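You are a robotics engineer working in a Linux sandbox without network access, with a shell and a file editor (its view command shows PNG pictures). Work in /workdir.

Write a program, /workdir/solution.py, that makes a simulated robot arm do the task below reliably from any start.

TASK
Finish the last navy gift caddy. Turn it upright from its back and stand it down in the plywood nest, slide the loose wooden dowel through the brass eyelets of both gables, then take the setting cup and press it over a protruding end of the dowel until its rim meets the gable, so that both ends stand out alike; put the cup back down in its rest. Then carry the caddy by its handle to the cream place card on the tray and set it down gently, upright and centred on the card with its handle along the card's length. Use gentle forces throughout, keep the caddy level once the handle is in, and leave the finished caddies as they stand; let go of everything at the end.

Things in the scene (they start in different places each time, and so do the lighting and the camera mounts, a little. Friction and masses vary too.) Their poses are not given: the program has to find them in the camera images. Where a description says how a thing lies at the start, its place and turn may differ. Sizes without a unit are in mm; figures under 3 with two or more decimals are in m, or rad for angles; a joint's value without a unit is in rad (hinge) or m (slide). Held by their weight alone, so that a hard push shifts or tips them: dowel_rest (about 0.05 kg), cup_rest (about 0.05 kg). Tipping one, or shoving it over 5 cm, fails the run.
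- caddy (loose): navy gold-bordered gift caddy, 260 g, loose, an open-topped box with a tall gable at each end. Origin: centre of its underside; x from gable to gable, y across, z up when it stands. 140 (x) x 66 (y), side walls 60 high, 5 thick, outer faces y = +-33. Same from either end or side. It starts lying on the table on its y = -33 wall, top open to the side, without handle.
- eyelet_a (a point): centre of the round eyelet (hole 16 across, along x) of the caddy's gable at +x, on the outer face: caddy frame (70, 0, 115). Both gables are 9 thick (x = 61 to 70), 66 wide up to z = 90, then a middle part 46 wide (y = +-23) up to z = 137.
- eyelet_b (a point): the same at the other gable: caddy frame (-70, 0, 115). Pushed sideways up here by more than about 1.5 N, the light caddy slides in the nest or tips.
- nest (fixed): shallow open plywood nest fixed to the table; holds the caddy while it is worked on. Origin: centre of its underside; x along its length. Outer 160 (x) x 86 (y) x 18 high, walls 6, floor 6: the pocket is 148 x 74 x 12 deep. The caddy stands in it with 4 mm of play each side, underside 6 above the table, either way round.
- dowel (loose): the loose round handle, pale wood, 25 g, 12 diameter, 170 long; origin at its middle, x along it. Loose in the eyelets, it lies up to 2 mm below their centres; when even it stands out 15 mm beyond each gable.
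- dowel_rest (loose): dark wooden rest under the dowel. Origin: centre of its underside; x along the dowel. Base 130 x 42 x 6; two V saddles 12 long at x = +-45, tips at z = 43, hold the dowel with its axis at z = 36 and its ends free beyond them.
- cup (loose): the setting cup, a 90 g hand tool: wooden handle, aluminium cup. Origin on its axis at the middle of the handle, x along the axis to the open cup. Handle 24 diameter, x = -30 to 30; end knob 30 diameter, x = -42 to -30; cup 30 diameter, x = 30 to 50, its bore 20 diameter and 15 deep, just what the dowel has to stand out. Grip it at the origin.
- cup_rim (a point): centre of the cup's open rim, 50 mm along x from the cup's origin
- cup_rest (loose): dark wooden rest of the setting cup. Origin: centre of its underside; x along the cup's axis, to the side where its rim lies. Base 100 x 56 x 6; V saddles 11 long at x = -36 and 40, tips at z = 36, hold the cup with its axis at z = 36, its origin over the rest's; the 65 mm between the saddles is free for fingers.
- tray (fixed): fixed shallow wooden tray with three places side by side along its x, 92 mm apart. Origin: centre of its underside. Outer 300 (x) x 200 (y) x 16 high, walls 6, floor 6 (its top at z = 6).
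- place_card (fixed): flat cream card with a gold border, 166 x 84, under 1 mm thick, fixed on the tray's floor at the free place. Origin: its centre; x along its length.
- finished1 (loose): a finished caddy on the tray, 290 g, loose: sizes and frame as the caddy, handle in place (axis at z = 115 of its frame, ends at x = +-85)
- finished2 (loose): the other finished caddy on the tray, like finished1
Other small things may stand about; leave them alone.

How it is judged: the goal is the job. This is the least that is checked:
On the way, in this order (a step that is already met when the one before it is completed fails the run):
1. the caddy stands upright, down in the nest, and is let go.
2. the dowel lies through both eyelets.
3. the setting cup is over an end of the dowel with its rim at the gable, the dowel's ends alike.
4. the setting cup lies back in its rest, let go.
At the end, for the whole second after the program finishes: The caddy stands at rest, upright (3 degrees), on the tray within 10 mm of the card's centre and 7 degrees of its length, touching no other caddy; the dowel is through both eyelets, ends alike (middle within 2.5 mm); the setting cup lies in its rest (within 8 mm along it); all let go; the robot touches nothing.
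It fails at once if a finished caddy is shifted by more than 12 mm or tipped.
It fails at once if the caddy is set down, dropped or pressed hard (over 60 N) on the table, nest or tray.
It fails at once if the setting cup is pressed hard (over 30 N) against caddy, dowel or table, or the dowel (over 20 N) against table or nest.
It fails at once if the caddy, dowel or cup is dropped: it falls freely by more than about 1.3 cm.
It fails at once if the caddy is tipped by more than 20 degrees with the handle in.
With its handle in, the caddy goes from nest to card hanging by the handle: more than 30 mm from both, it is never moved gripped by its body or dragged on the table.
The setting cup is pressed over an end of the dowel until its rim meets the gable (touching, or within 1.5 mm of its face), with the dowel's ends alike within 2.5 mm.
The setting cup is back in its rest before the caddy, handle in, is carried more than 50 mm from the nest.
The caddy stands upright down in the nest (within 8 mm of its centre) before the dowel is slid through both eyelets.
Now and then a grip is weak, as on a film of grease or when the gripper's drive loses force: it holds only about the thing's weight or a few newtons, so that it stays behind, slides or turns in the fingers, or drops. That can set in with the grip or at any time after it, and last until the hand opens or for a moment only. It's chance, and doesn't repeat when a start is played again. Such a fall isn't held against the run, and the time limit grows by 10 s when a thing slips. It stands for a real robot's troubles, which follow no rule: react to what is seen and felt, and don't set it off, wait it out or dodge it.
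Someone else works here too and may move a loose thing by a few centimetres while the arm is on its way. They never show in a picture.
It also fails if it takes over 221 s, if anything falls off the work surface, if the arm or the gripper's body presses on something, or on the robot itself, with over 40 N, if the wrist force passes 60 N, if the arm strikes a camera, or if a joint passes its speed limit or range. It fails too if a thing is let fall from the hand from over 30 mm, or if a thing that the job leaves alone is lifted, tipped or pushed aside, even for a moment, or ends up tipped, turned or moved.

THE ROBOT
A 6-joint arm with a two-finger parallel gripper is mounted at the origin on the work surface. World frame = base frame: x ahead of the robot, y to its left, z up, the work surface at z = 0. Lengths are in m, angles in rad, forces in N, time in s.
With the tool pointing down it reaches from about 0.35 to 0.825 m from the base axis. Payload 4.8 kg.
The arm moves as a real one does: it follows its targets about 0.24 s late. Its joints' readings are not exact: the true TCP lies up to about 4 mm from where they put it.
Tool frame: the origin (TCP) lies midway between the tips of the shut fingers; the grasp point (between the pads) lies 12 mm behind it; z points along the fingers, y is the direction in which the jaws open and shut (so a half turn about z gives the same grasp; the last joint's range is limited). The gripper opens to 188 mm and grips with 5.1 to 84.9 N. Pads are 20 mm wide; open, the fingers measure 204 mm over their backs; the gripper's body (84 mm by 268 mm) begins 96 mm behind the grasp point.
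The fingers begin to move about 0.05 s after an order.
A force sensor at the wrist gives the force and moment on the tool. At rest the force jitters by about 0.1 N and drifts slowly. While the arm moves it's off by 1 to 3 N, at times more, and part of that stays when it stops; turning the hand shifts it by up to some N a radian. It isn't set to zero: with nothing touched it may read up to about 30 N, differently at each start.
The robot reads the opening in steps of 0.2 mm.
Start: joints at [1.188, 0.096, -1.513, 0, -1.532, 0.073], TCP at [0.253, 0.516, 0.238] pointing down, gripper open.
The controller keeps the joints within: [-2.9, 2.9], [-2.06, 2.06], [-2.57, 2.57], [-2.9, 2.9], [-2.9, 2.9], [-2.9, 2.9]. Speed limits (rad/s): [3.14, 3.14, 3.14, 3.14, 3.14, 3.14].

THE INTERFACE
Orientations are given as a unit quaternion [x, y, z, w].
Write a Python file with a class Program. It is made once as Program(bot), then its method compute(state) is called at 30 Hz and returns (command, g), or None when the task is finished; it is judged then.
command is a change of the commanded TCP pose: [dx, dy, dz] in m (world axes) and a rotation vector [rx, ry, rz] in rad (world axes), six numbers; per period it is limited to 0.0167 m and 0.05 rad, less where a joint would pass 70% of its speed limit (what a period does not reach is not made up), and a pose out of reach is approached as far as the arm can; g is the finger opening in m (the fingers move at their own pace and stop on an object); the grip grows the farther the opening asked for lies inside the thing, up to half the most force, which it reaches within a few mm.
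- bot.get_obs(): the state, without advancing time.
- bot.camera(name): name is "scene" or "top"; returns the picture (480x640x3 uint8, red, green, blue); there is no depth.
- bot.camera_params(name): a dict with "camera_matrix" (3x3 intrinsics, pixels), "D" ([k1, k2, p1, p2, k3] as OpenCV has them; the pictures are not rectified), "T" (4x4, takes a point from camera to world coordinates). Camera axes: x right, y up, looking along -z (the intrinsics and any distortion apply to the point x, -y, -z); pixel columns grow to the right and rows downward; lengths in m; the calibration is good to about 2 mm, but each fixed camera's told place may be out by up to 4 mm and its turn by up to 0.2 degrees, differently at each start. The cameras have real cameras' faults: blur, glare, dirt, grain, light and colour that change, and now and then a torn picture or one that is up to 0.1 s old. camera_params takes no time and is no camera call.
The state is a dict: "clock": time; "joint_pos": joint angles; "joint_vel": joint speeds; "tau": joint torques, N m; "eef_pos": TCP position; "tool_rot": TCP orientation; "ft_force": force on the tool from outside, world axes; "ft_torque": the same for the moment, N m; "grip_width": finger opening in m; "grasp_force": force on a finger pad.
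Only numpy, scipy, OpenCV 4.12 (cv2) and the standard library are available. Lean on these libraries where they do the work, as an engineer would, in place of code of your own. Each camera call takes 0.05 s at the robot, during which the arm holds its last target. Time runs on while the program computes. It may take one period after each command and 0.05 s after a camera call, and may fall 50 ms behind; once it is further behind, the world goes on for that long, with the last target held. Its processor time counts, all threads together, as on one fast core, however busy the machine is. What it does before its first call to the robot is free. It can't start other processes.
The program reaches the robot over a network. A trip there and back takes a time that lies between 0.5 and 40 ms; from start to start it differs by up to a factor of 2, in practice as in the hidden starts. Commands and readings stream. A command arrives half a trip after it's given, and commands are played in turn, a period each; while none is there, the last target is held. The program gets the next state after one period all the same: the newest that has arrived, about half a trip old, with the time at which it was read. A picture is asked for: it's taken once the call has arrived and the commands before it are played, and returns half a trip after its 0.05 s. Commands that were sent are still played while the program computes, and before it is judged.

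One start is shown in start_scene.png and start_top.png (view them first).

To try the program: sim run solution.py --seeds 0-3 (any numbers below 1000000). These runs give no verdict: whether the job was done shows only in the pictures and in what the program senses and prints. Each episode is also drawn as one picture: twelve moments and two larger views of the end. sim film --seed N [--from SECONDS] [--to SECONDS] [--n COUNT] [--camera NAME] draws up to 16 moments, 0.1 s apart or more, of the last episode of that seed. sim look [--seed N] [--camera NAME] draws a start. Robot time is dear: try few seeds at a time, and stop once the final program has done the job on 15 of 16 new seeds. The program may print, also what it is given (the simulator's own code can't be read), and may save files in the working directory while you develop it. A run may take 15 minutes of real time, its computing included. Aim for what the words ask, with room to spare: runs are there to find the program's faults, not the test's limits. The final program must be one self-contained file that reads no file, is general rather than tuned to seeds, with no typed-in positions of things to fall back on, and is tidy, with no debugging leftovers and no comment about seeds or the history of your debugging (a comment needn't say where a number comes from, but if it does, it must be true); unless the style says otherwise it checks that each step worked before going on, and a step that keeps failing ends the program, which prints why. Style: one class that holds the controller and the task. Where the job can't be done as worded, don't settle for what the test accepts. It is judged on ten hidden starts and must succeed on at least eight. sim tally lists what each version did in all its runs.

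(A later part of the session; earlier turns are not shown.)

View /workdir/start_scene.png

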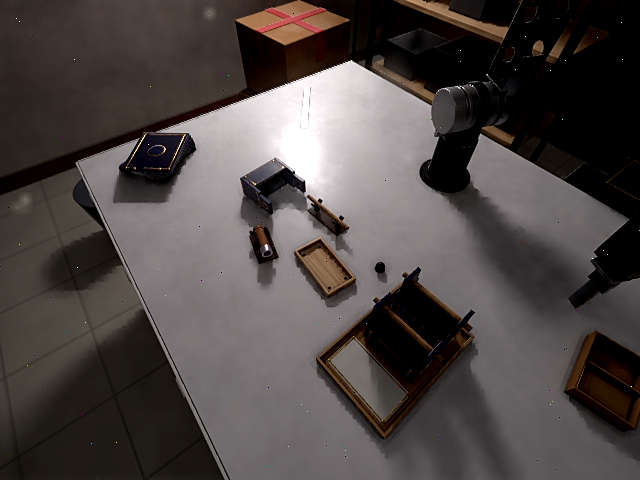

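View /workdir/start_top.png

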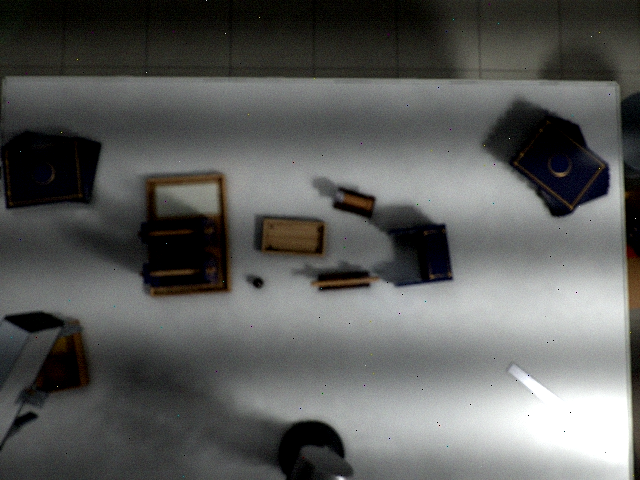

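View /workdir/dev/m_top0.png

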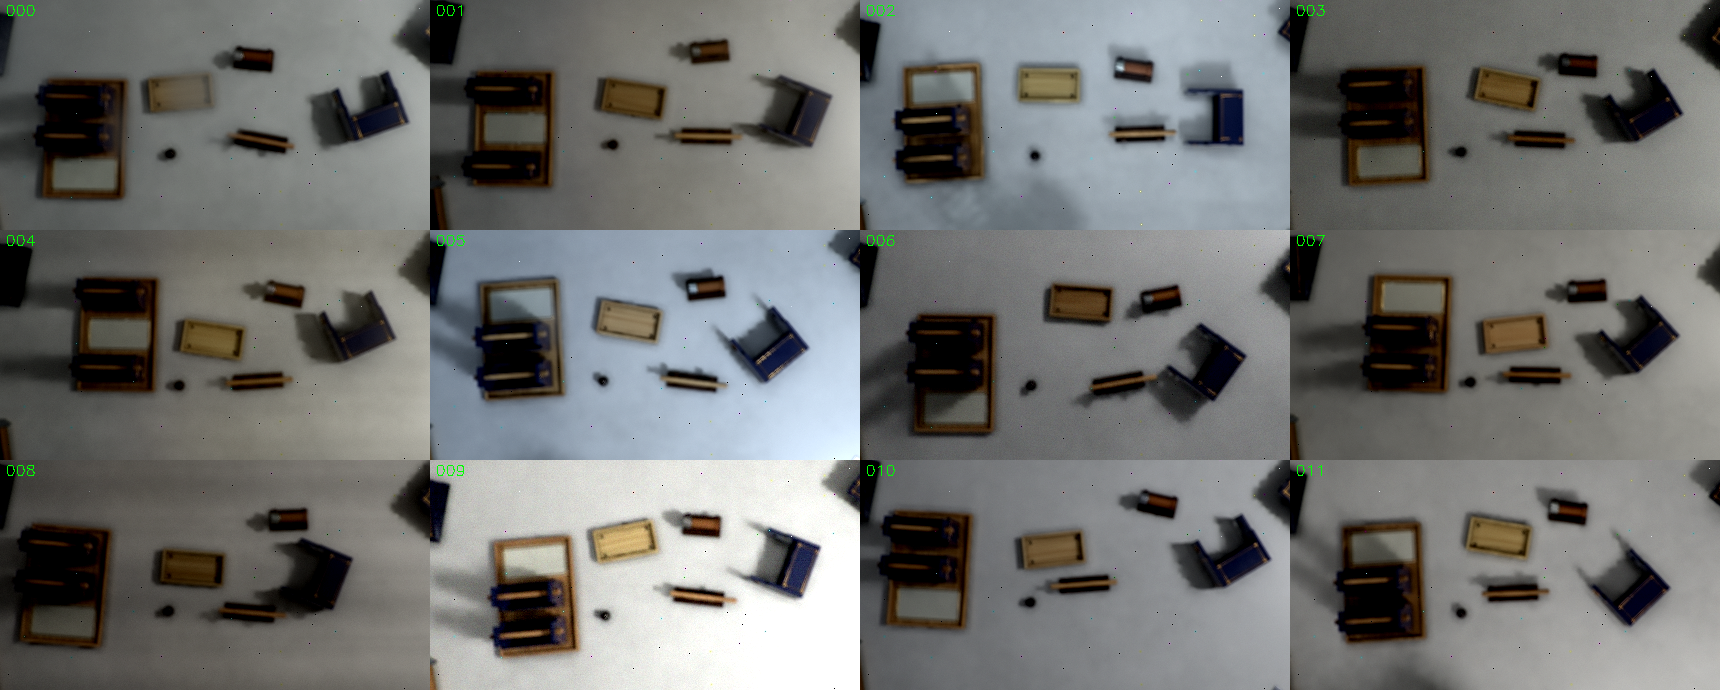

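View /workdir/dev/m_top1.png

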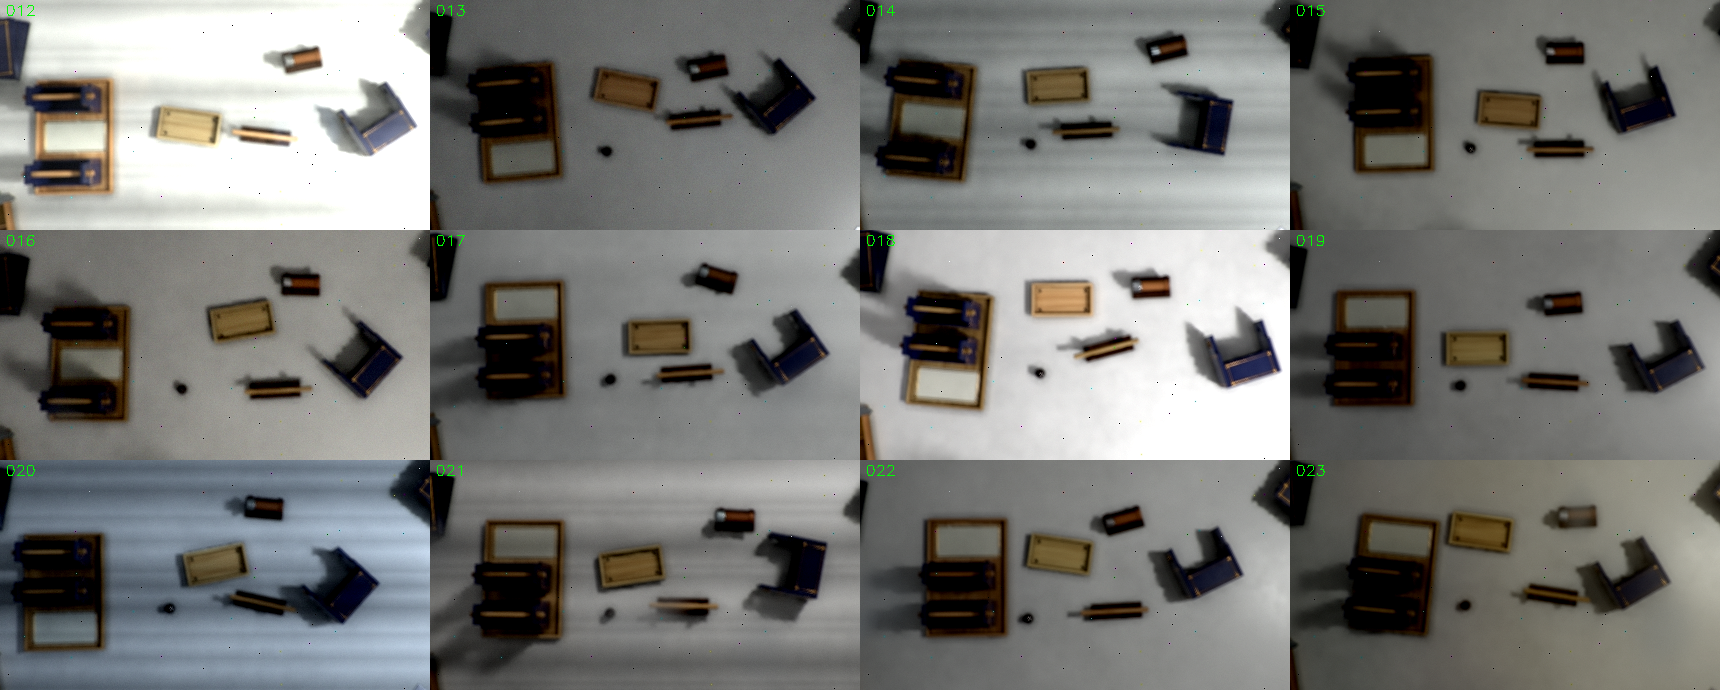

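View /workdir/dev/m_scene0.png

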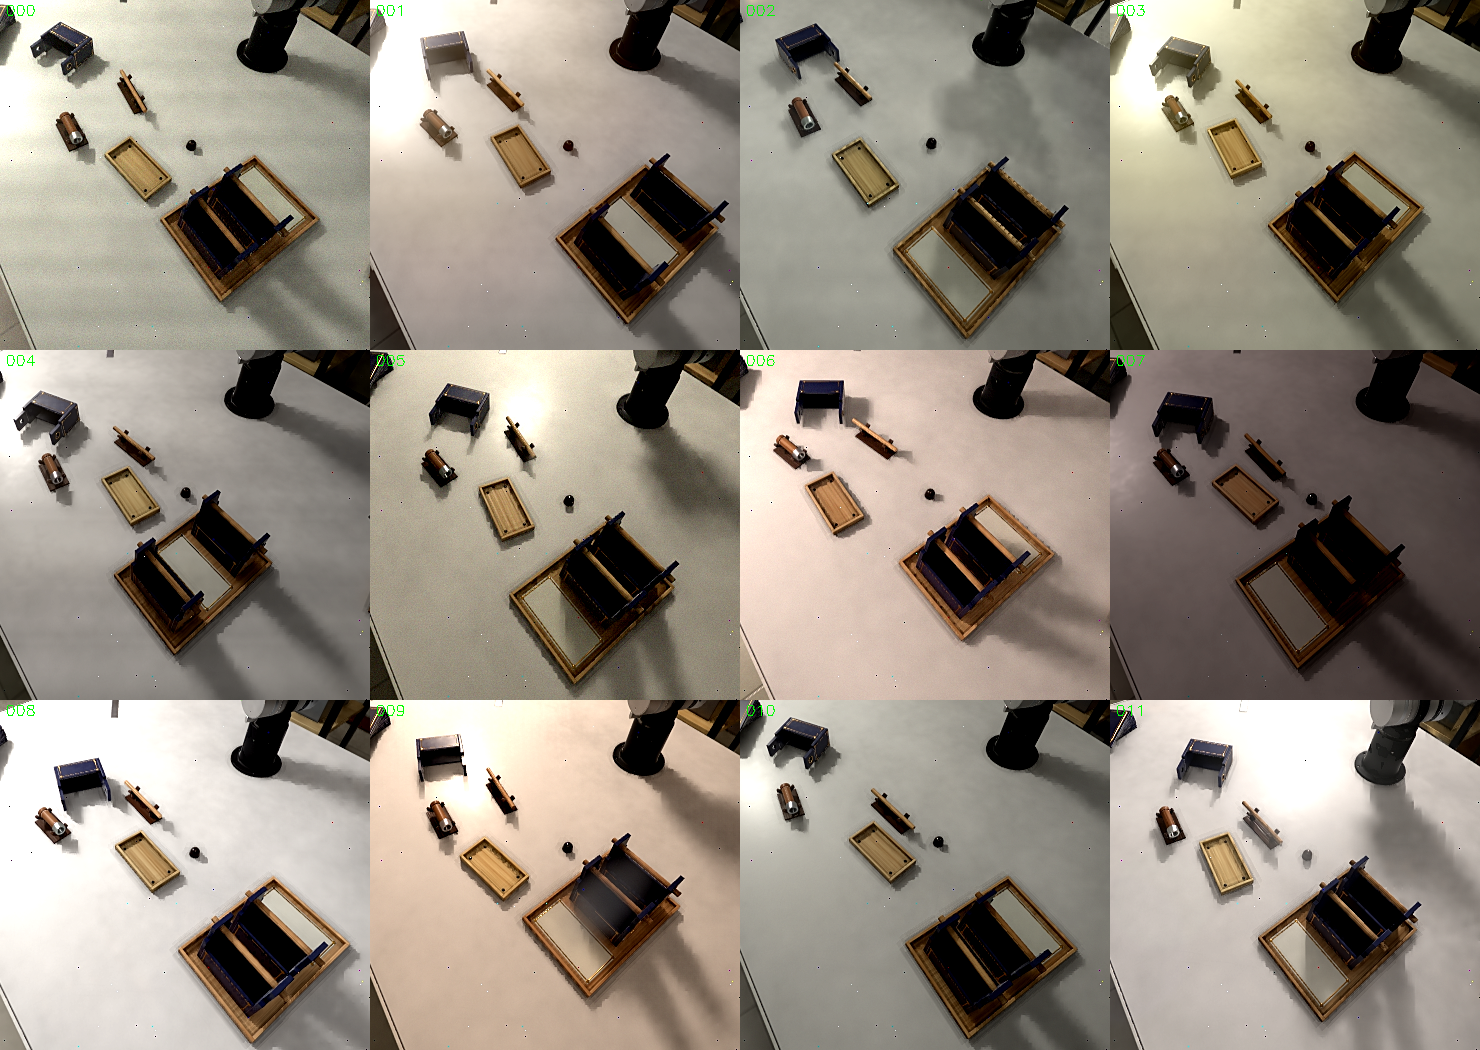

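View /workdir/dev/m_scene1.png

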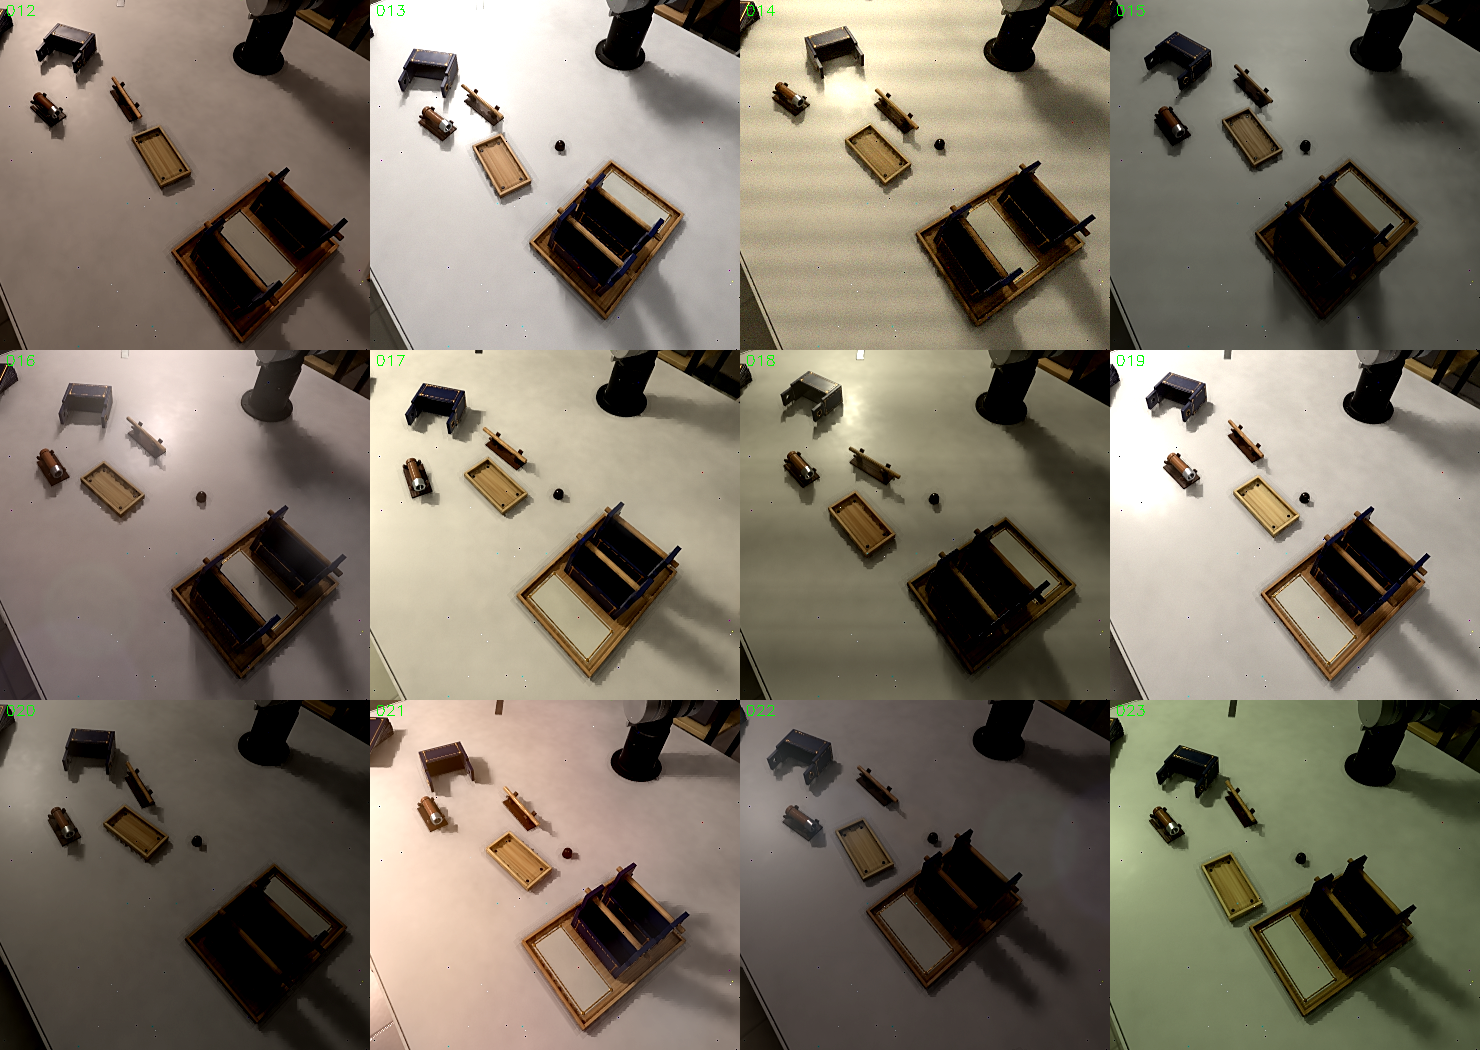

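```bash
cd /workdir; cat > dev/exp1.py <<'E'
import numpy as np, pickle
from scipy.spatial.transform import Rotation as R
def down(yaw): return R.from_euler('z',yaw)*R.from_euler('x',np.pi)
class Program:
    def __init__(s, bot):
        s.bot=bot; s.st=bot.get_obs(); s.p=s.st['eef_pos'].copy(); s.r=R.from_quat(s.st['tool_rot']); s.g=0.188
        s.log=[]; s.pics=[]; s.gen=s.run(); s.tag=''
    def compute(s,st):
        s.st=st
        try: p,r=next(s.gen)
        except StopIteration:
            pickle.dump((s.log,s.pics,{c:s.bot.camera_params(c) for c in('scene','top')}),open('/workdir/data/exp1.pkl','wb')); return None
        c=np.r_[p-s.p,(r*s.r.inv()).as_rotvec()]; s.p=p; s.r=r
        s.log.append(dict(st,cp=p,cr=r.as_quat(),g=s.g,tag=s.tag))
        return c,s.g
    def move(s,p,r,T):
        p0,r0=s.p,s.r; w=(r*r0.inv()).as_rotvec(); n=int(T*30)
        for i in range(1,n+1):
            u=i/n; u=u**3*(10-15*u+6*u*u)
            yield p0+(np.array(p)-p0)*u, R.from_rotvec(w*u)*r0
    def wait(s,T):
        for i in range(int(T*30)): yield s.p,s.r
    def pic(s): s.pics.append((s.st,{c:[s.bot.camera(c) for i in range(3)] for c in('scene','top')}))
    def lin(s,v,T):
        for i in range(int(T*30)): yield s.p+np.array(v)/30,s.r
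    def run(s):
        yield from s.wait(.5)
        yield from s.move([.5,.05,.25],down(0),2.5); yield from s.wait(1); s.pic()
        s.g=0.04
        yield from s.move([.55,-.05,.15],down(np.pi/2),2); yield from s.wait(1); s.pic()
        for v in (.005,.015,.04):
            s.tag='v%g'%v
            yield from s.lin([0,v,0],1.5); yield from s.wait(.8); yield from s.lin([0,-v,0],1.5); yield from s.wait(.8)
        s.tag=''
        s.g=.18
        yield from s.move([.52,-.28,.2],R.from_euler('z',1.0)*R.from_euler('y',.75)*down(0),3); yield from s.wait(1); s.pic()
        yield from s.move([.55,.05,.15],R.from_euler('y',-.8)*down(0),3.5); yield from s.wait(1); s.pic()
        s.g=0
        yield from s.move([.36,-.1,.15],down(0),2)
        yield from s.move([.36,-.1,.015],down(0),1.5); yield from s.wait(1)
        f0=s.st['ft_force'].copy(); s.tag='touch'
        for i in range(150):
            if s.st['ft_force'][2]-f0[2]>4: break
            yield s.p+np.array([0,0,-.006/30]),s.r
        yield from s.wait(1)
        yield from s.lin([0,0,.01],1); yield from s.wait(.6)
E
sim run dev/exp1.py --seeds 2; ls pics
```

```text
seed 2: ran (42.13 s)
  peaks (forces smoothed over 0.04 s; joint_speed as a share of its limit): {'wrist_N': 14.9, 'joint_speed': 0.51}; upsets: ['caddy was moved 19 mm at 23.9 s']
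seed 2 drawn, picture: /workdir/pics/film_25_2.png
1 run
film_25_2.png
look_1.png
look_2.png
look_3.png
look_4.png
```

View /workdir/pics/film_25_2.png

```bash
cd /workdir; python3 -c "import matplotlib" ; cat > dev/plot.py <<'E'
import numpy as np,cv2
def plot(fn,t,panels,W=1500,H=170):
    ims=[]
    cols=[(0,0,220),(0,150,0),(220,0,0),(0,160,200),(160,0,160),(120,120,0)]
    for name,Y in panels:
        Y=np.array(Y,float).reshape(len(t),-1); im=np.full((H,W,3),255,np.uint8)
        lo,hi=np.nanmin(Y),np.nanmax(Y); hi+=1e-9
        X=lambda t_:(60+(t_-t[0])/(t[-1]-t[0])*(W-70))
        for k in range(5):
            v=lo+(hi-lo)*k/4; y=int(H-15-k/4*(H-30)); cv2.line(im,(60,y),(W,y),(220,)*3); cv2.putText(im,'%.3g'%v,(2,y+4),0,.4,(0,0,0))
        stp=max(1,int((t[-1]-t[0])/25))
        for tt in range(int(t[0])+1,int(t[-1])+1,stp):
            x=int(X(tt)); cv2.line(im,(x,10),(x,H-12),(230,)*3); cv2.putText(im,str(tt),(x-6,H-2),0,.35,(0,0,0))
        for j in range(Y.shape[1]):
            cv2.polylines(im,[np.c_[X(t),H-15-(Y[:,j]-lo)/(hi-lo)*(H-30)].astype(np.int32)],False,cols[j%6],1,cv2.LINE_AA)
        cv2.putText(im,name,(70,12),0,.45,(0,0,0)); ims.append(im)
    cv2.imwrite(fn,np.vstack(ims))
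E
cat > dev/a1.py <<'E'
import pickle,numpy as np,cv2,sys
sys.path.insert(0,'dev');from plot import plot
from scipy.spatial.transform import Rotation as R
log,pics,cp=pickle.load(open('data/exp1.pkl','rb'))
A=lambda k:np.array([l[k] for l in log])
t=A('clock');F=A('ft_force');F=F-F[:10].mean(0);M=A('ft_torque');M=M-M[:10].mean(0)
er=(R.from_quat(A('tool_rot'))*R.from_quat(A('cr')).inv()).as_rotvec()
plot('dev/p.png',t,[('pos',A('eef_pos')),('err mm',np.clip((A('eef_pos')-A('cp'))*1e3,-6,6)),('rot err mrad',np.clip(er*1e3,-15,15)),('F',np.clip(F,-8,16)),('M',M),('q',A('joint_pos')),('g',A('grip_width'))])
m=(t>8)&(t<24)
plot('dev/p2.png',t[m],[('pos',A('eef_pos')[m]-A('eef_pos')[m][0]),('err mm',np.clip((A('eef_pos')-A('cp'))[m]*1e3,-6,6)),('F',F[m]-F[m][0]),('M',M[m]-M[m][0])],H=250)
cv2.imwrite('dev/p3.png',np.vstack([np.hstack([np.median(p[1][c],0).astype(np.uint8)[...,::-1] for c in('scene','top')]) for p in pics]))
for l in log[-175:-40:3]: print('%.2f %.2f %.2f'%(l['clock'],l['cp'][2]*1e3,l['eef_pos'][2]*1e3),(l['ft_force']-log[-180]['ft_force']).round(2))
E
python3 dev/a1.py
```

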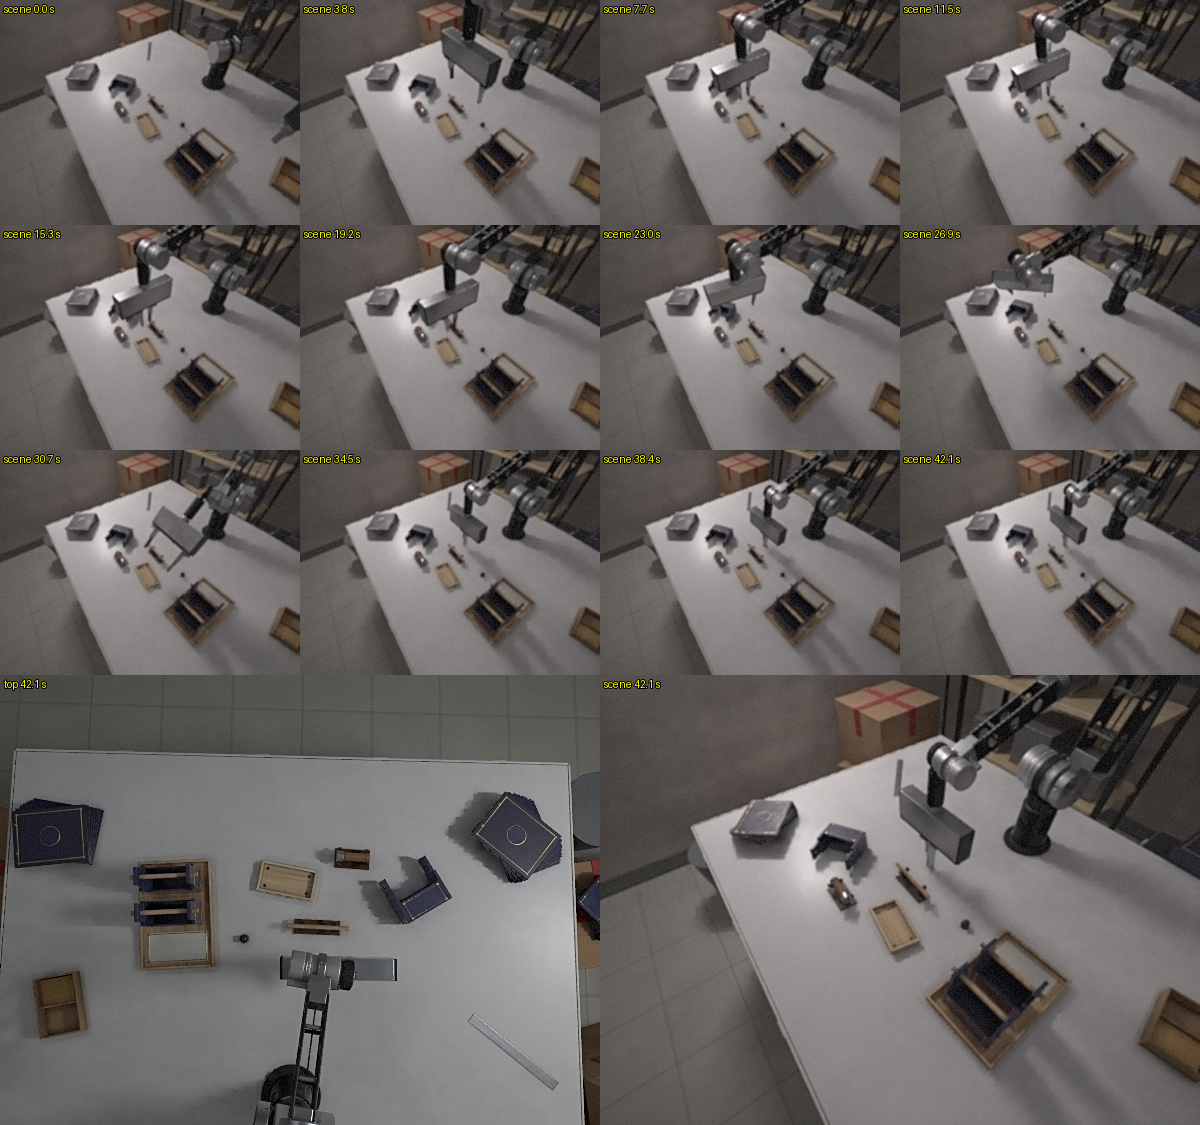

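```text
34.98 15.00 18.17 [-0.07  0.16 -0.09]
35.08 15.00 18.14 [-0.17 -0.04 -0.02]
35.18 14.60 18.15 [-0.1   0.2  -0.26]
35.28 14.00 18.11 [ 0.13 -0.22  0.27]
35.38 13.40 17.83 [ 0.13 -0.2   0.3 ]
35.48 12.80 17.42 [ 0.   -0.11  0.1 ]
35.58 12.20 16.89 [-0.11  0.17  0.07]
35.68 11.60 16.33 [0.48 0.22 0.33]
35.78 11.00 15.75 [0.4  0.26 0.45]
35.88 10.40 15.17 [0.49 0.02 0.15]
35.98 9.80 14.57 [0.14 0.01 0.01]
36.08 9.20 13.97 [-0.06  0.27 -0.08]
36.18 8.60 13.37 [-0.1   0.48  0.06]
36.28 8.00 12.76 [-0.2   0.61 -0.05]
36.38 7.40 12.17 [-0.21  0.36  0.  ]
36.48 6.80 11.57 [-0.48 -0.19  0.51]
36.58 6.20 10.97 [-0.07  0.15  0.28]
36.68 5.60 10.37 [-0.15 -0.14  0.06]
36.78 5.00 9.78 [0.03 0.17 0.28]
36.88 4.40 9.16 [0.17 0.   0.17]
36.98 3.80 8.58 [0.07 0.18 0.27]
37.08 3.20 7.97 [0.34 0.32 0.23]
37.18 2.60 7.37 [ 0.45 -0.11  0.1 ]
37.28 2.00 6.78 [0.34 0.29 0.34]
37.38 1.40 6.18 [0.07 0.86 0.19]
37.48 0.80 5.58 [0.19 0.46 0.3 ]
37.58 0.20 4.98 [0.18 0.18 0.43]
37.68 -0.40 4.37 [0.13 0.1  0.56]
37.78 -1.00 3.78 [0.33 0.17 0.31]
37.88 -1.60 3.17 [ 0.3  -0.03  0.53]
37.98 -2.20 2.57 [-0.    0.19  0.83]
38.08 -2.80 2.08 [-0.12  0.11  1.82]
38.18 -3.40 2.06 [0.14 0.34 4.1 ]
38.28 -3.40 2.02 [-0.31  0.36  8.11]
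38.38 -3.40 2.00 [-0.18  0.9  12.01]
38.48 -3.40 1.98 [-0.64  1.06 13.27]
38.58 -3.40 1.99 [-0.84  0.96 14.92]
38.68 -3.40 1.98 [-1.11  1.05 14.72]
38.78 -3.40 1.98 [-0.84  0.97 15.02]
38.88 -3.40 1.97 [-1.09  1.13 15.12]
38.98 -3.40 1.97 [-1.02  0.94 15.13]
39.08 -3.40 1.96 [-0.95  1.13 14.98]
39.18 -3.40 1.97 [-0.96  1.33 15.16]
39.28 -2.40 1.98 [-1.11  1.02 14.94]
39.38 -1.40 1.97 [-0.9   0.94 15.12]
Traceback (most recent call last):
  File "<string>", line 1, in <module>
    import matplotlib
ModuleNotFoundError: No module named 'matplotlib'
```

View /workdir/dev/p.png

View /workdir/dev/p2.png

View /workdir/dev/p3.png

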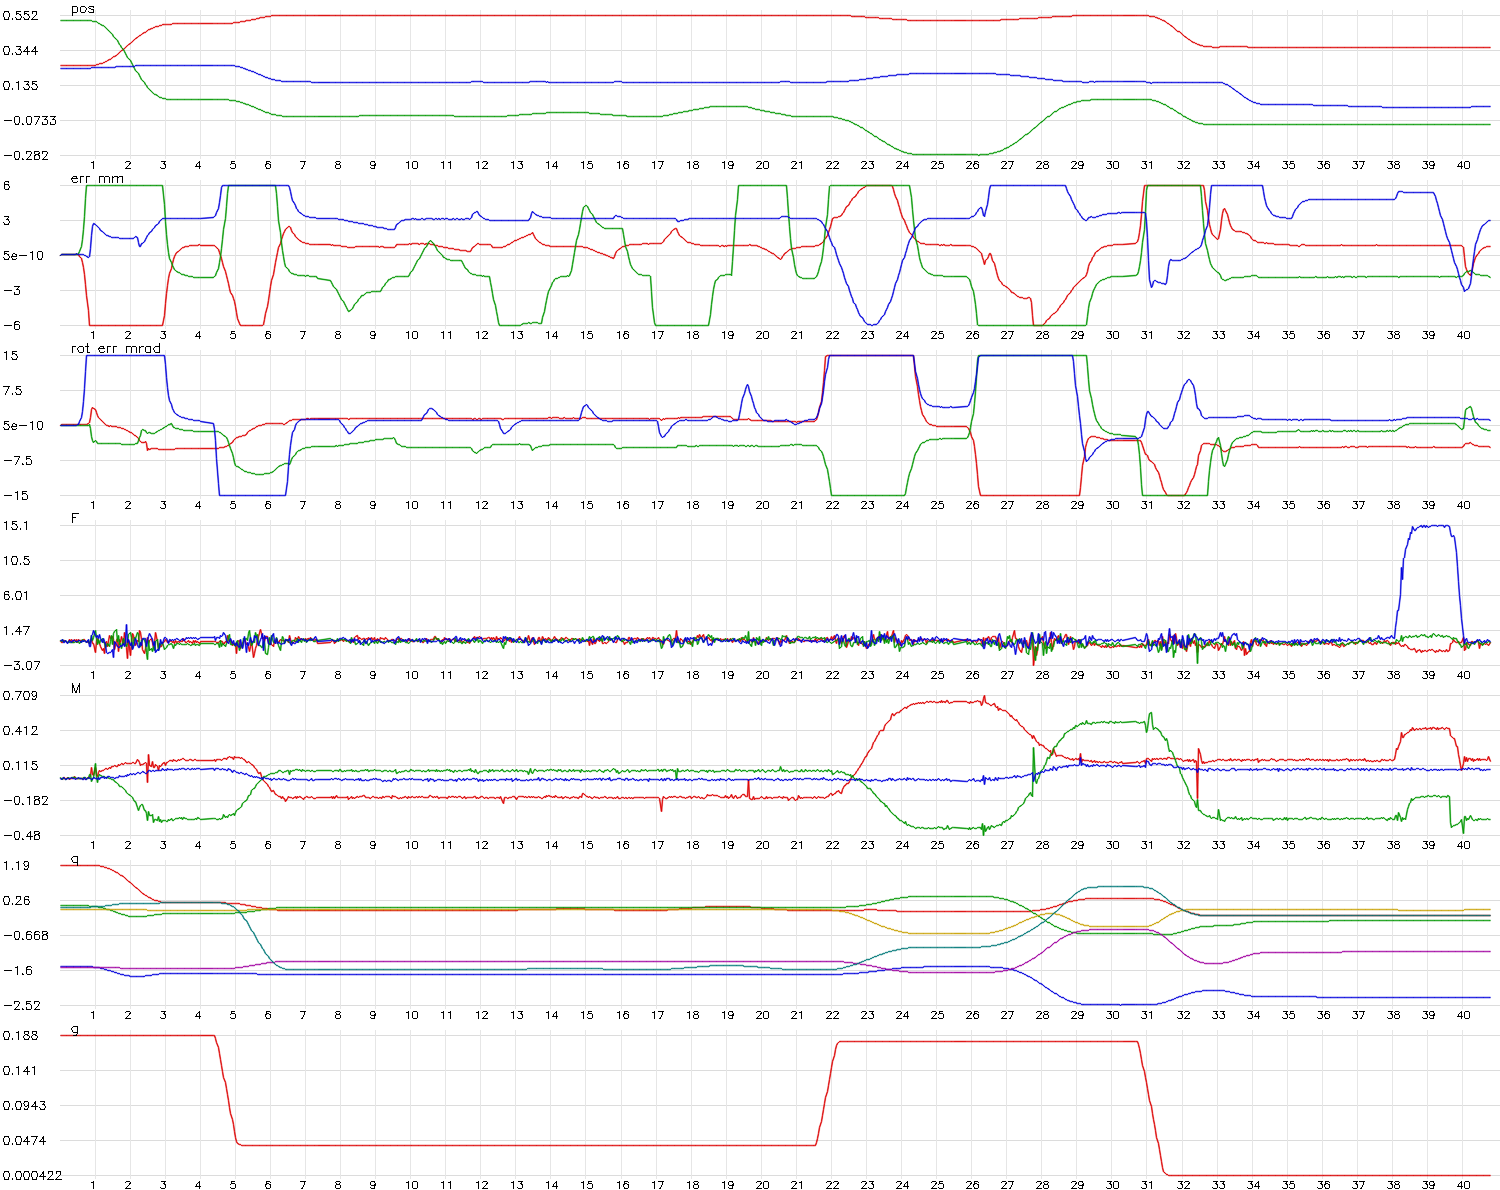

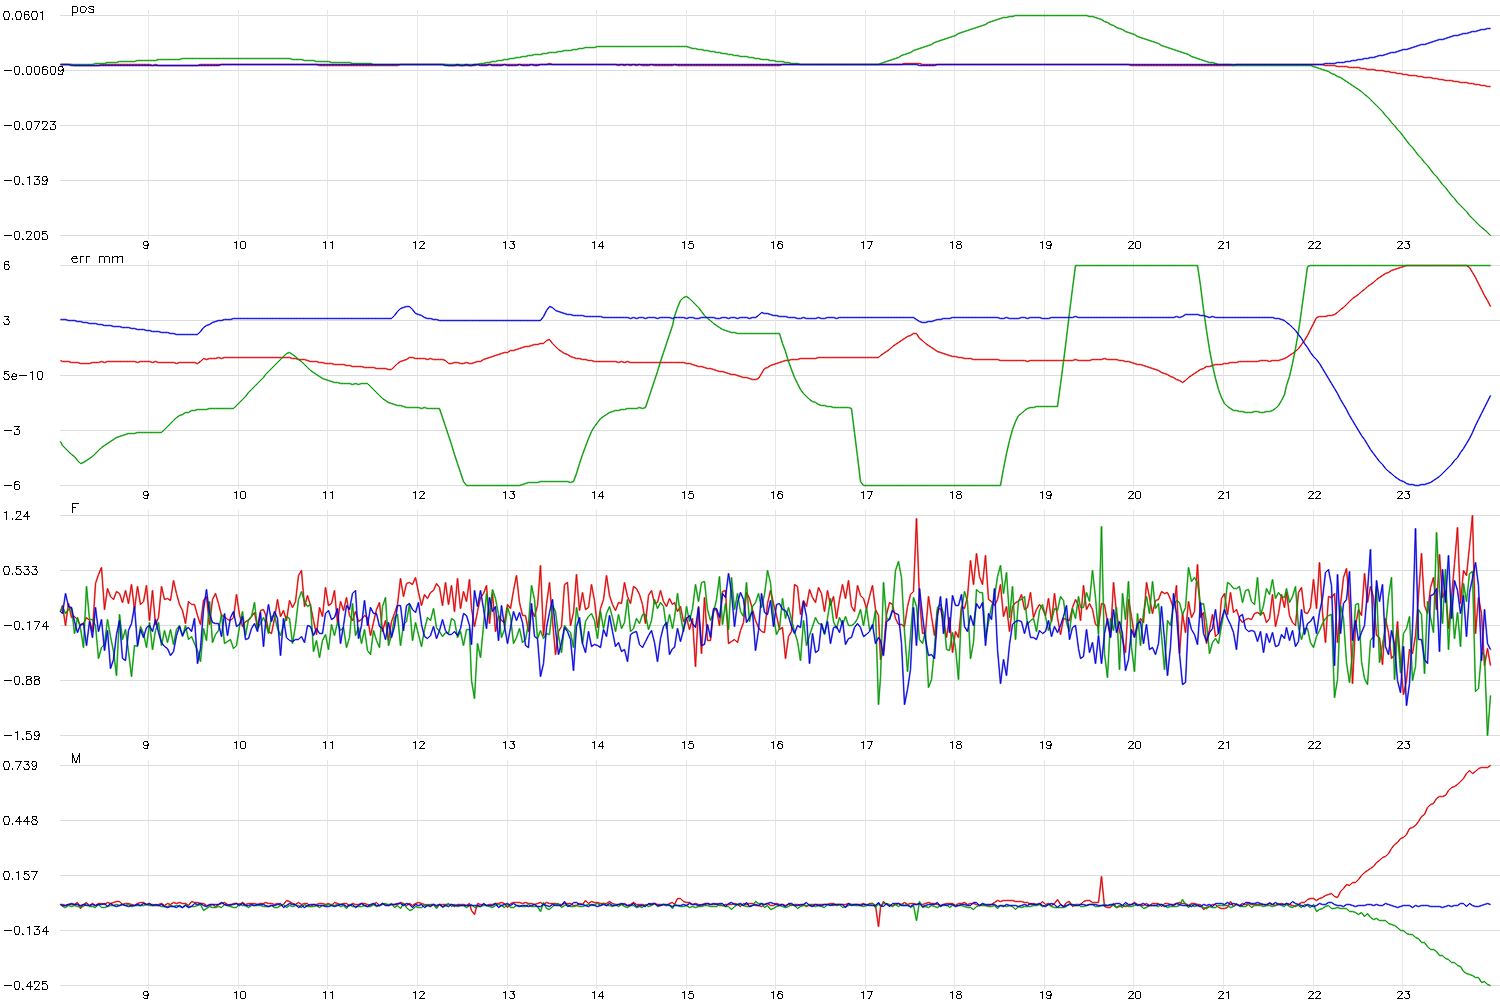

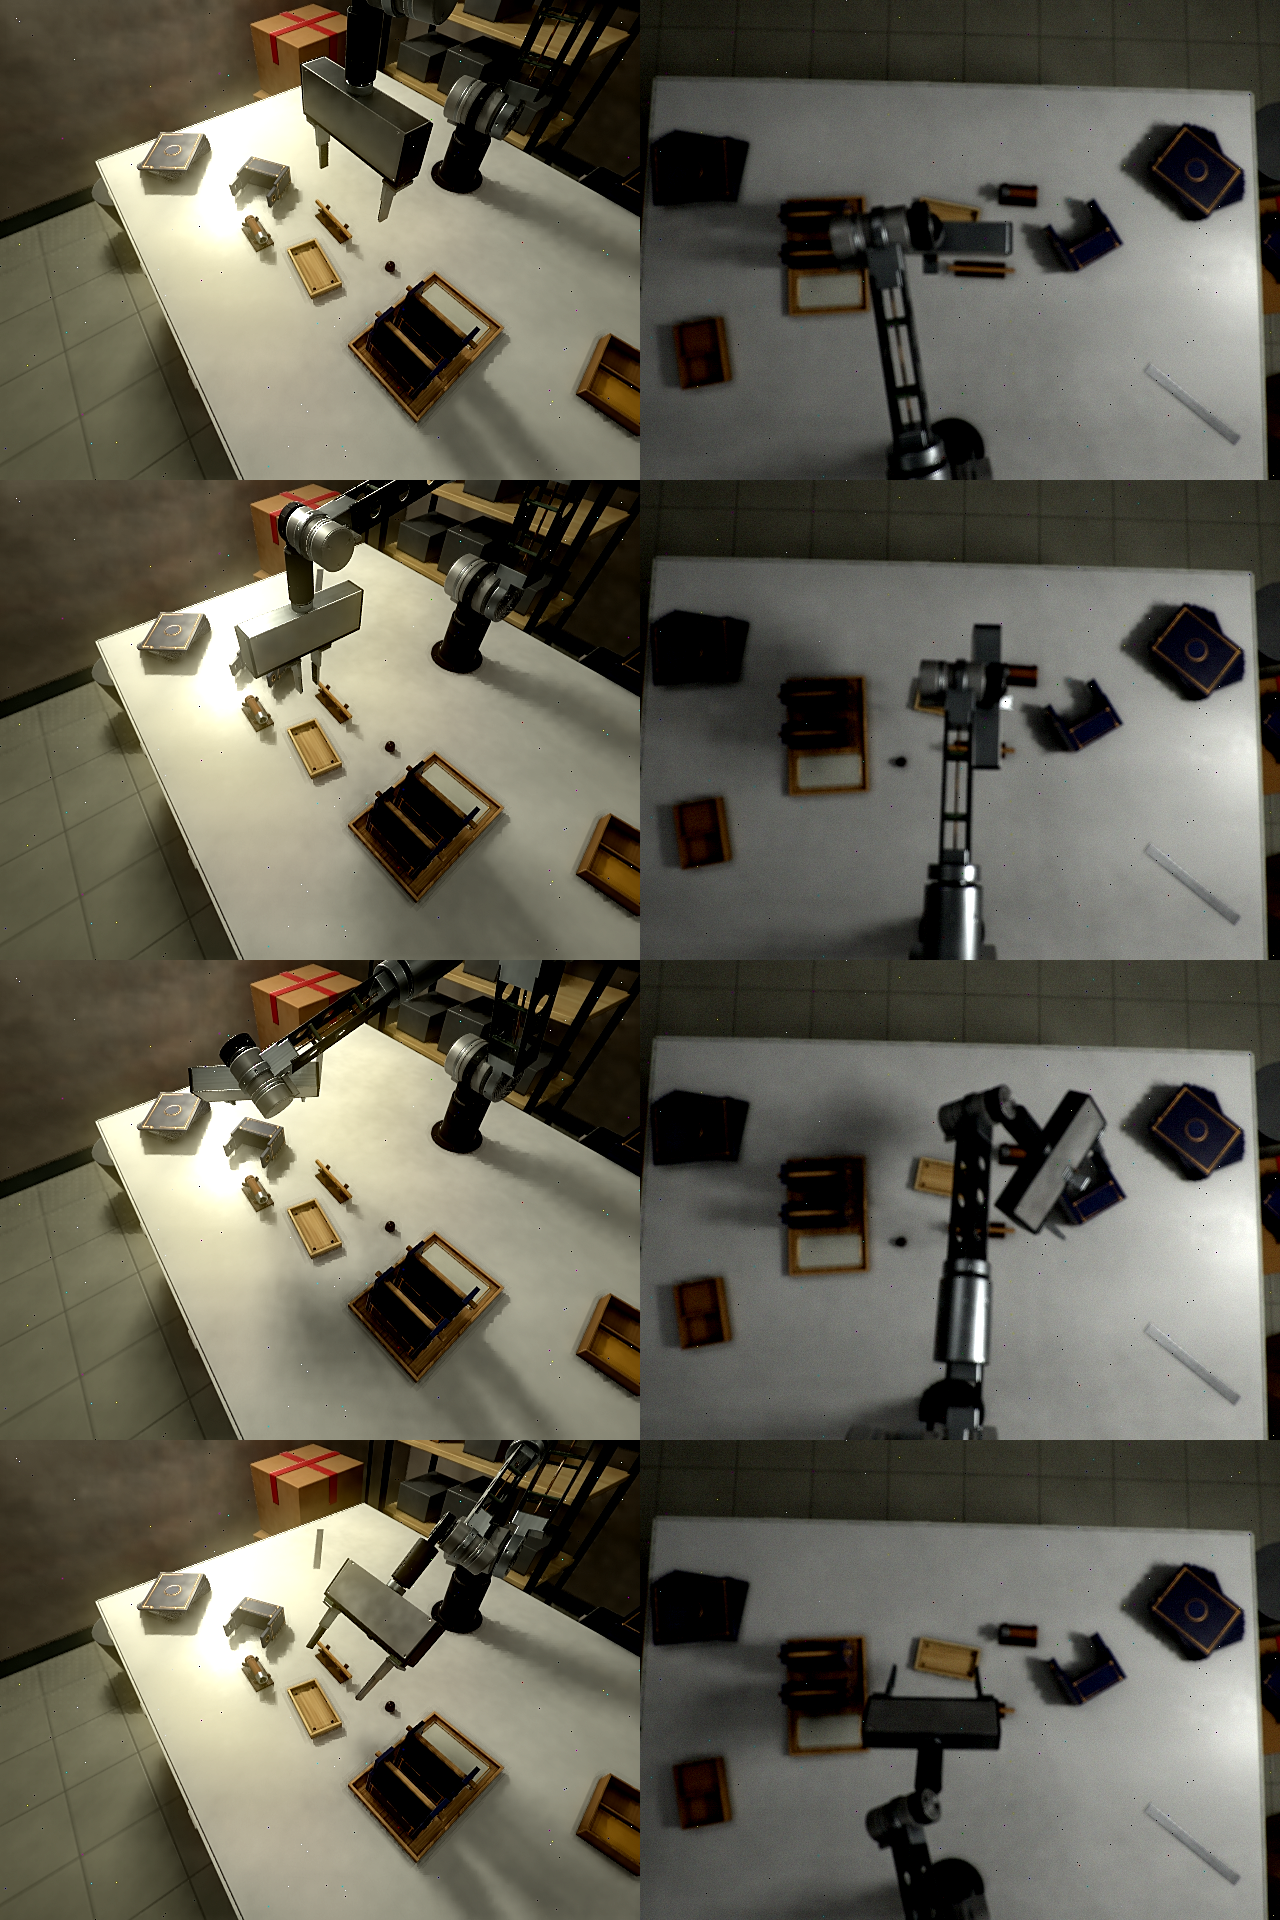

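```bash
cd /workdir; cat > dev/kin.py <<'E'
import pickle,numpy as np
from scipy.spatial.transform import Rotation as R
from scipy.optimize import least_squares
log,pics,cp=pickle.load(open('data/exp1.pkl','rb'))
log=log[::6]
A=lambda k:np.array([l[k] for l in log])
Q,P,RR=A('joint_pos'),A('eef_pos'),R.from_quat(A('tool_rot'))
import itertools
E=np.eye(3)
def fk(ax,off,R0,Q):
    r=R.identity(len(Q)); p=np.zeros((len(Q),3))
    for i in range(6):
        r=r*R.from_rotvec(Q[:,i:i+1]*ax[i]); p=p+r.apply(off[i])
    return p,r*R0
best=[]
for s in itertools.product((1,-1),repeat=5):
  for a4 in (0,2):
   for a6 in (0,2):
    ax=[E[2],s[0]*E[1],s[1]*E[1],s[2]*E[a4],s[3]*E[1],s[4]*E[a6]]
    p,r=fk(ax,np.zeros((6,3)),R.identity(),Q)
    d=r.inv()*RR; m=d.mean(); best.append(((d*m.inv()).magnitude().std()+(d*m.inv()).magnitude().mean(),ax,m))
best.sort(key=lambda b:b[0])
for b in best[:3]: print(b[0],np.array(b[1]).tolist(),b[2].as_matrix().round(3))
_,ax,R0=best[0]
f=lambda x:np.r_[(fk(ax,x.reshape(6,3),R0,Q)[0]-P).ravel(),1e-4*x]
r=least_squares(f,np.zeros(18)); print(r.x.reshape(6,3).round(4),np.abs(r.fun).max())
E
python3 dev/kin.py; python3 - <<'E'
import pickle,numpy as np,cv2
log,pics,cp=pickle.load(open('/workdir/data/exp1.pkl','rb'))
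a=np.median(pics[1][1]['scene'],0).astype(np.uint8)[100:260,220:380]
b=np.median(pics[3][1]['scene'],0).astype(np.uint8)[110:270,290:450]
d=pickle.load(open('/workdir/data/cap_019.pkl','rb'))
c=np.median(d['scene'],0).astype(np.uint8)
e=np.median(d['top'],0).astype(np.uint8)
z=lambda i:cv2.resize((255*(i/255.)**.7).astype(np.uint8)[...,::-1],None,fx=5,fy=5,interpolation=cv2.INTER_CUBIC)
cv2.imwrite('/workdir/dev/p.png',np.vstack([np.hstack([z(a),z(b)]),np.hstack([z(c[130:290,210:370]),z(c[280:440,340:500])])]))
E
```

View /workdir/dev/p.png

```text
3.093110757207344e-16 [[0.0, 0.0, 1.0], [0.0, 1.0, 0.0], [-0.0, -1.0, -0.0], [0.0, 0.0, 1.0], [-0.0, -1.0, -0.0], [0.0, 0.0, 1.0]] [[-1. -0.  0.]
 [ 0. -1. -0.]
 [ 0.  0.  1.]]
0.3883804903538738 [[0.0, 0.0, 1.0], [0.0, 1.0, 0.0], [-0.0, -1.0, -0.0], [-1.0, -0.0, -0.0], [-0.0, -1.0, -0.0], [0.0, 0.0, 1.0]] [[-0.995 -0.095  0.038]
 [ 0.093 -0.995 -0.039]
 [ 0.042 -0.035  0.999]]
0.39931768521117167 [[0.0, 0.0, 1.0], [0.0, 1.0, 0.0], [-0.0, -1.0, -0.0], [1.0, 0.0, 0.0], [-0.0, -1.0, -0.0], [0.0, 0.0, 1.0]] [[-0.998  0.051  0.042]
 [-0.053 -0.997 -0.052]
 [ 0.039 -0.054  0.998]]
[[ 0.      0.0036  0.2439]
 [-0.      0.0036  0.3863]
 [-0.      0.0036  0.2684]
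 [ 0.     -0.0263  0.2684]
 [-0.     -0.0263  0.1846]
 [ 0.     -0.      0.1846]] 3.8629999806841286e-05
```

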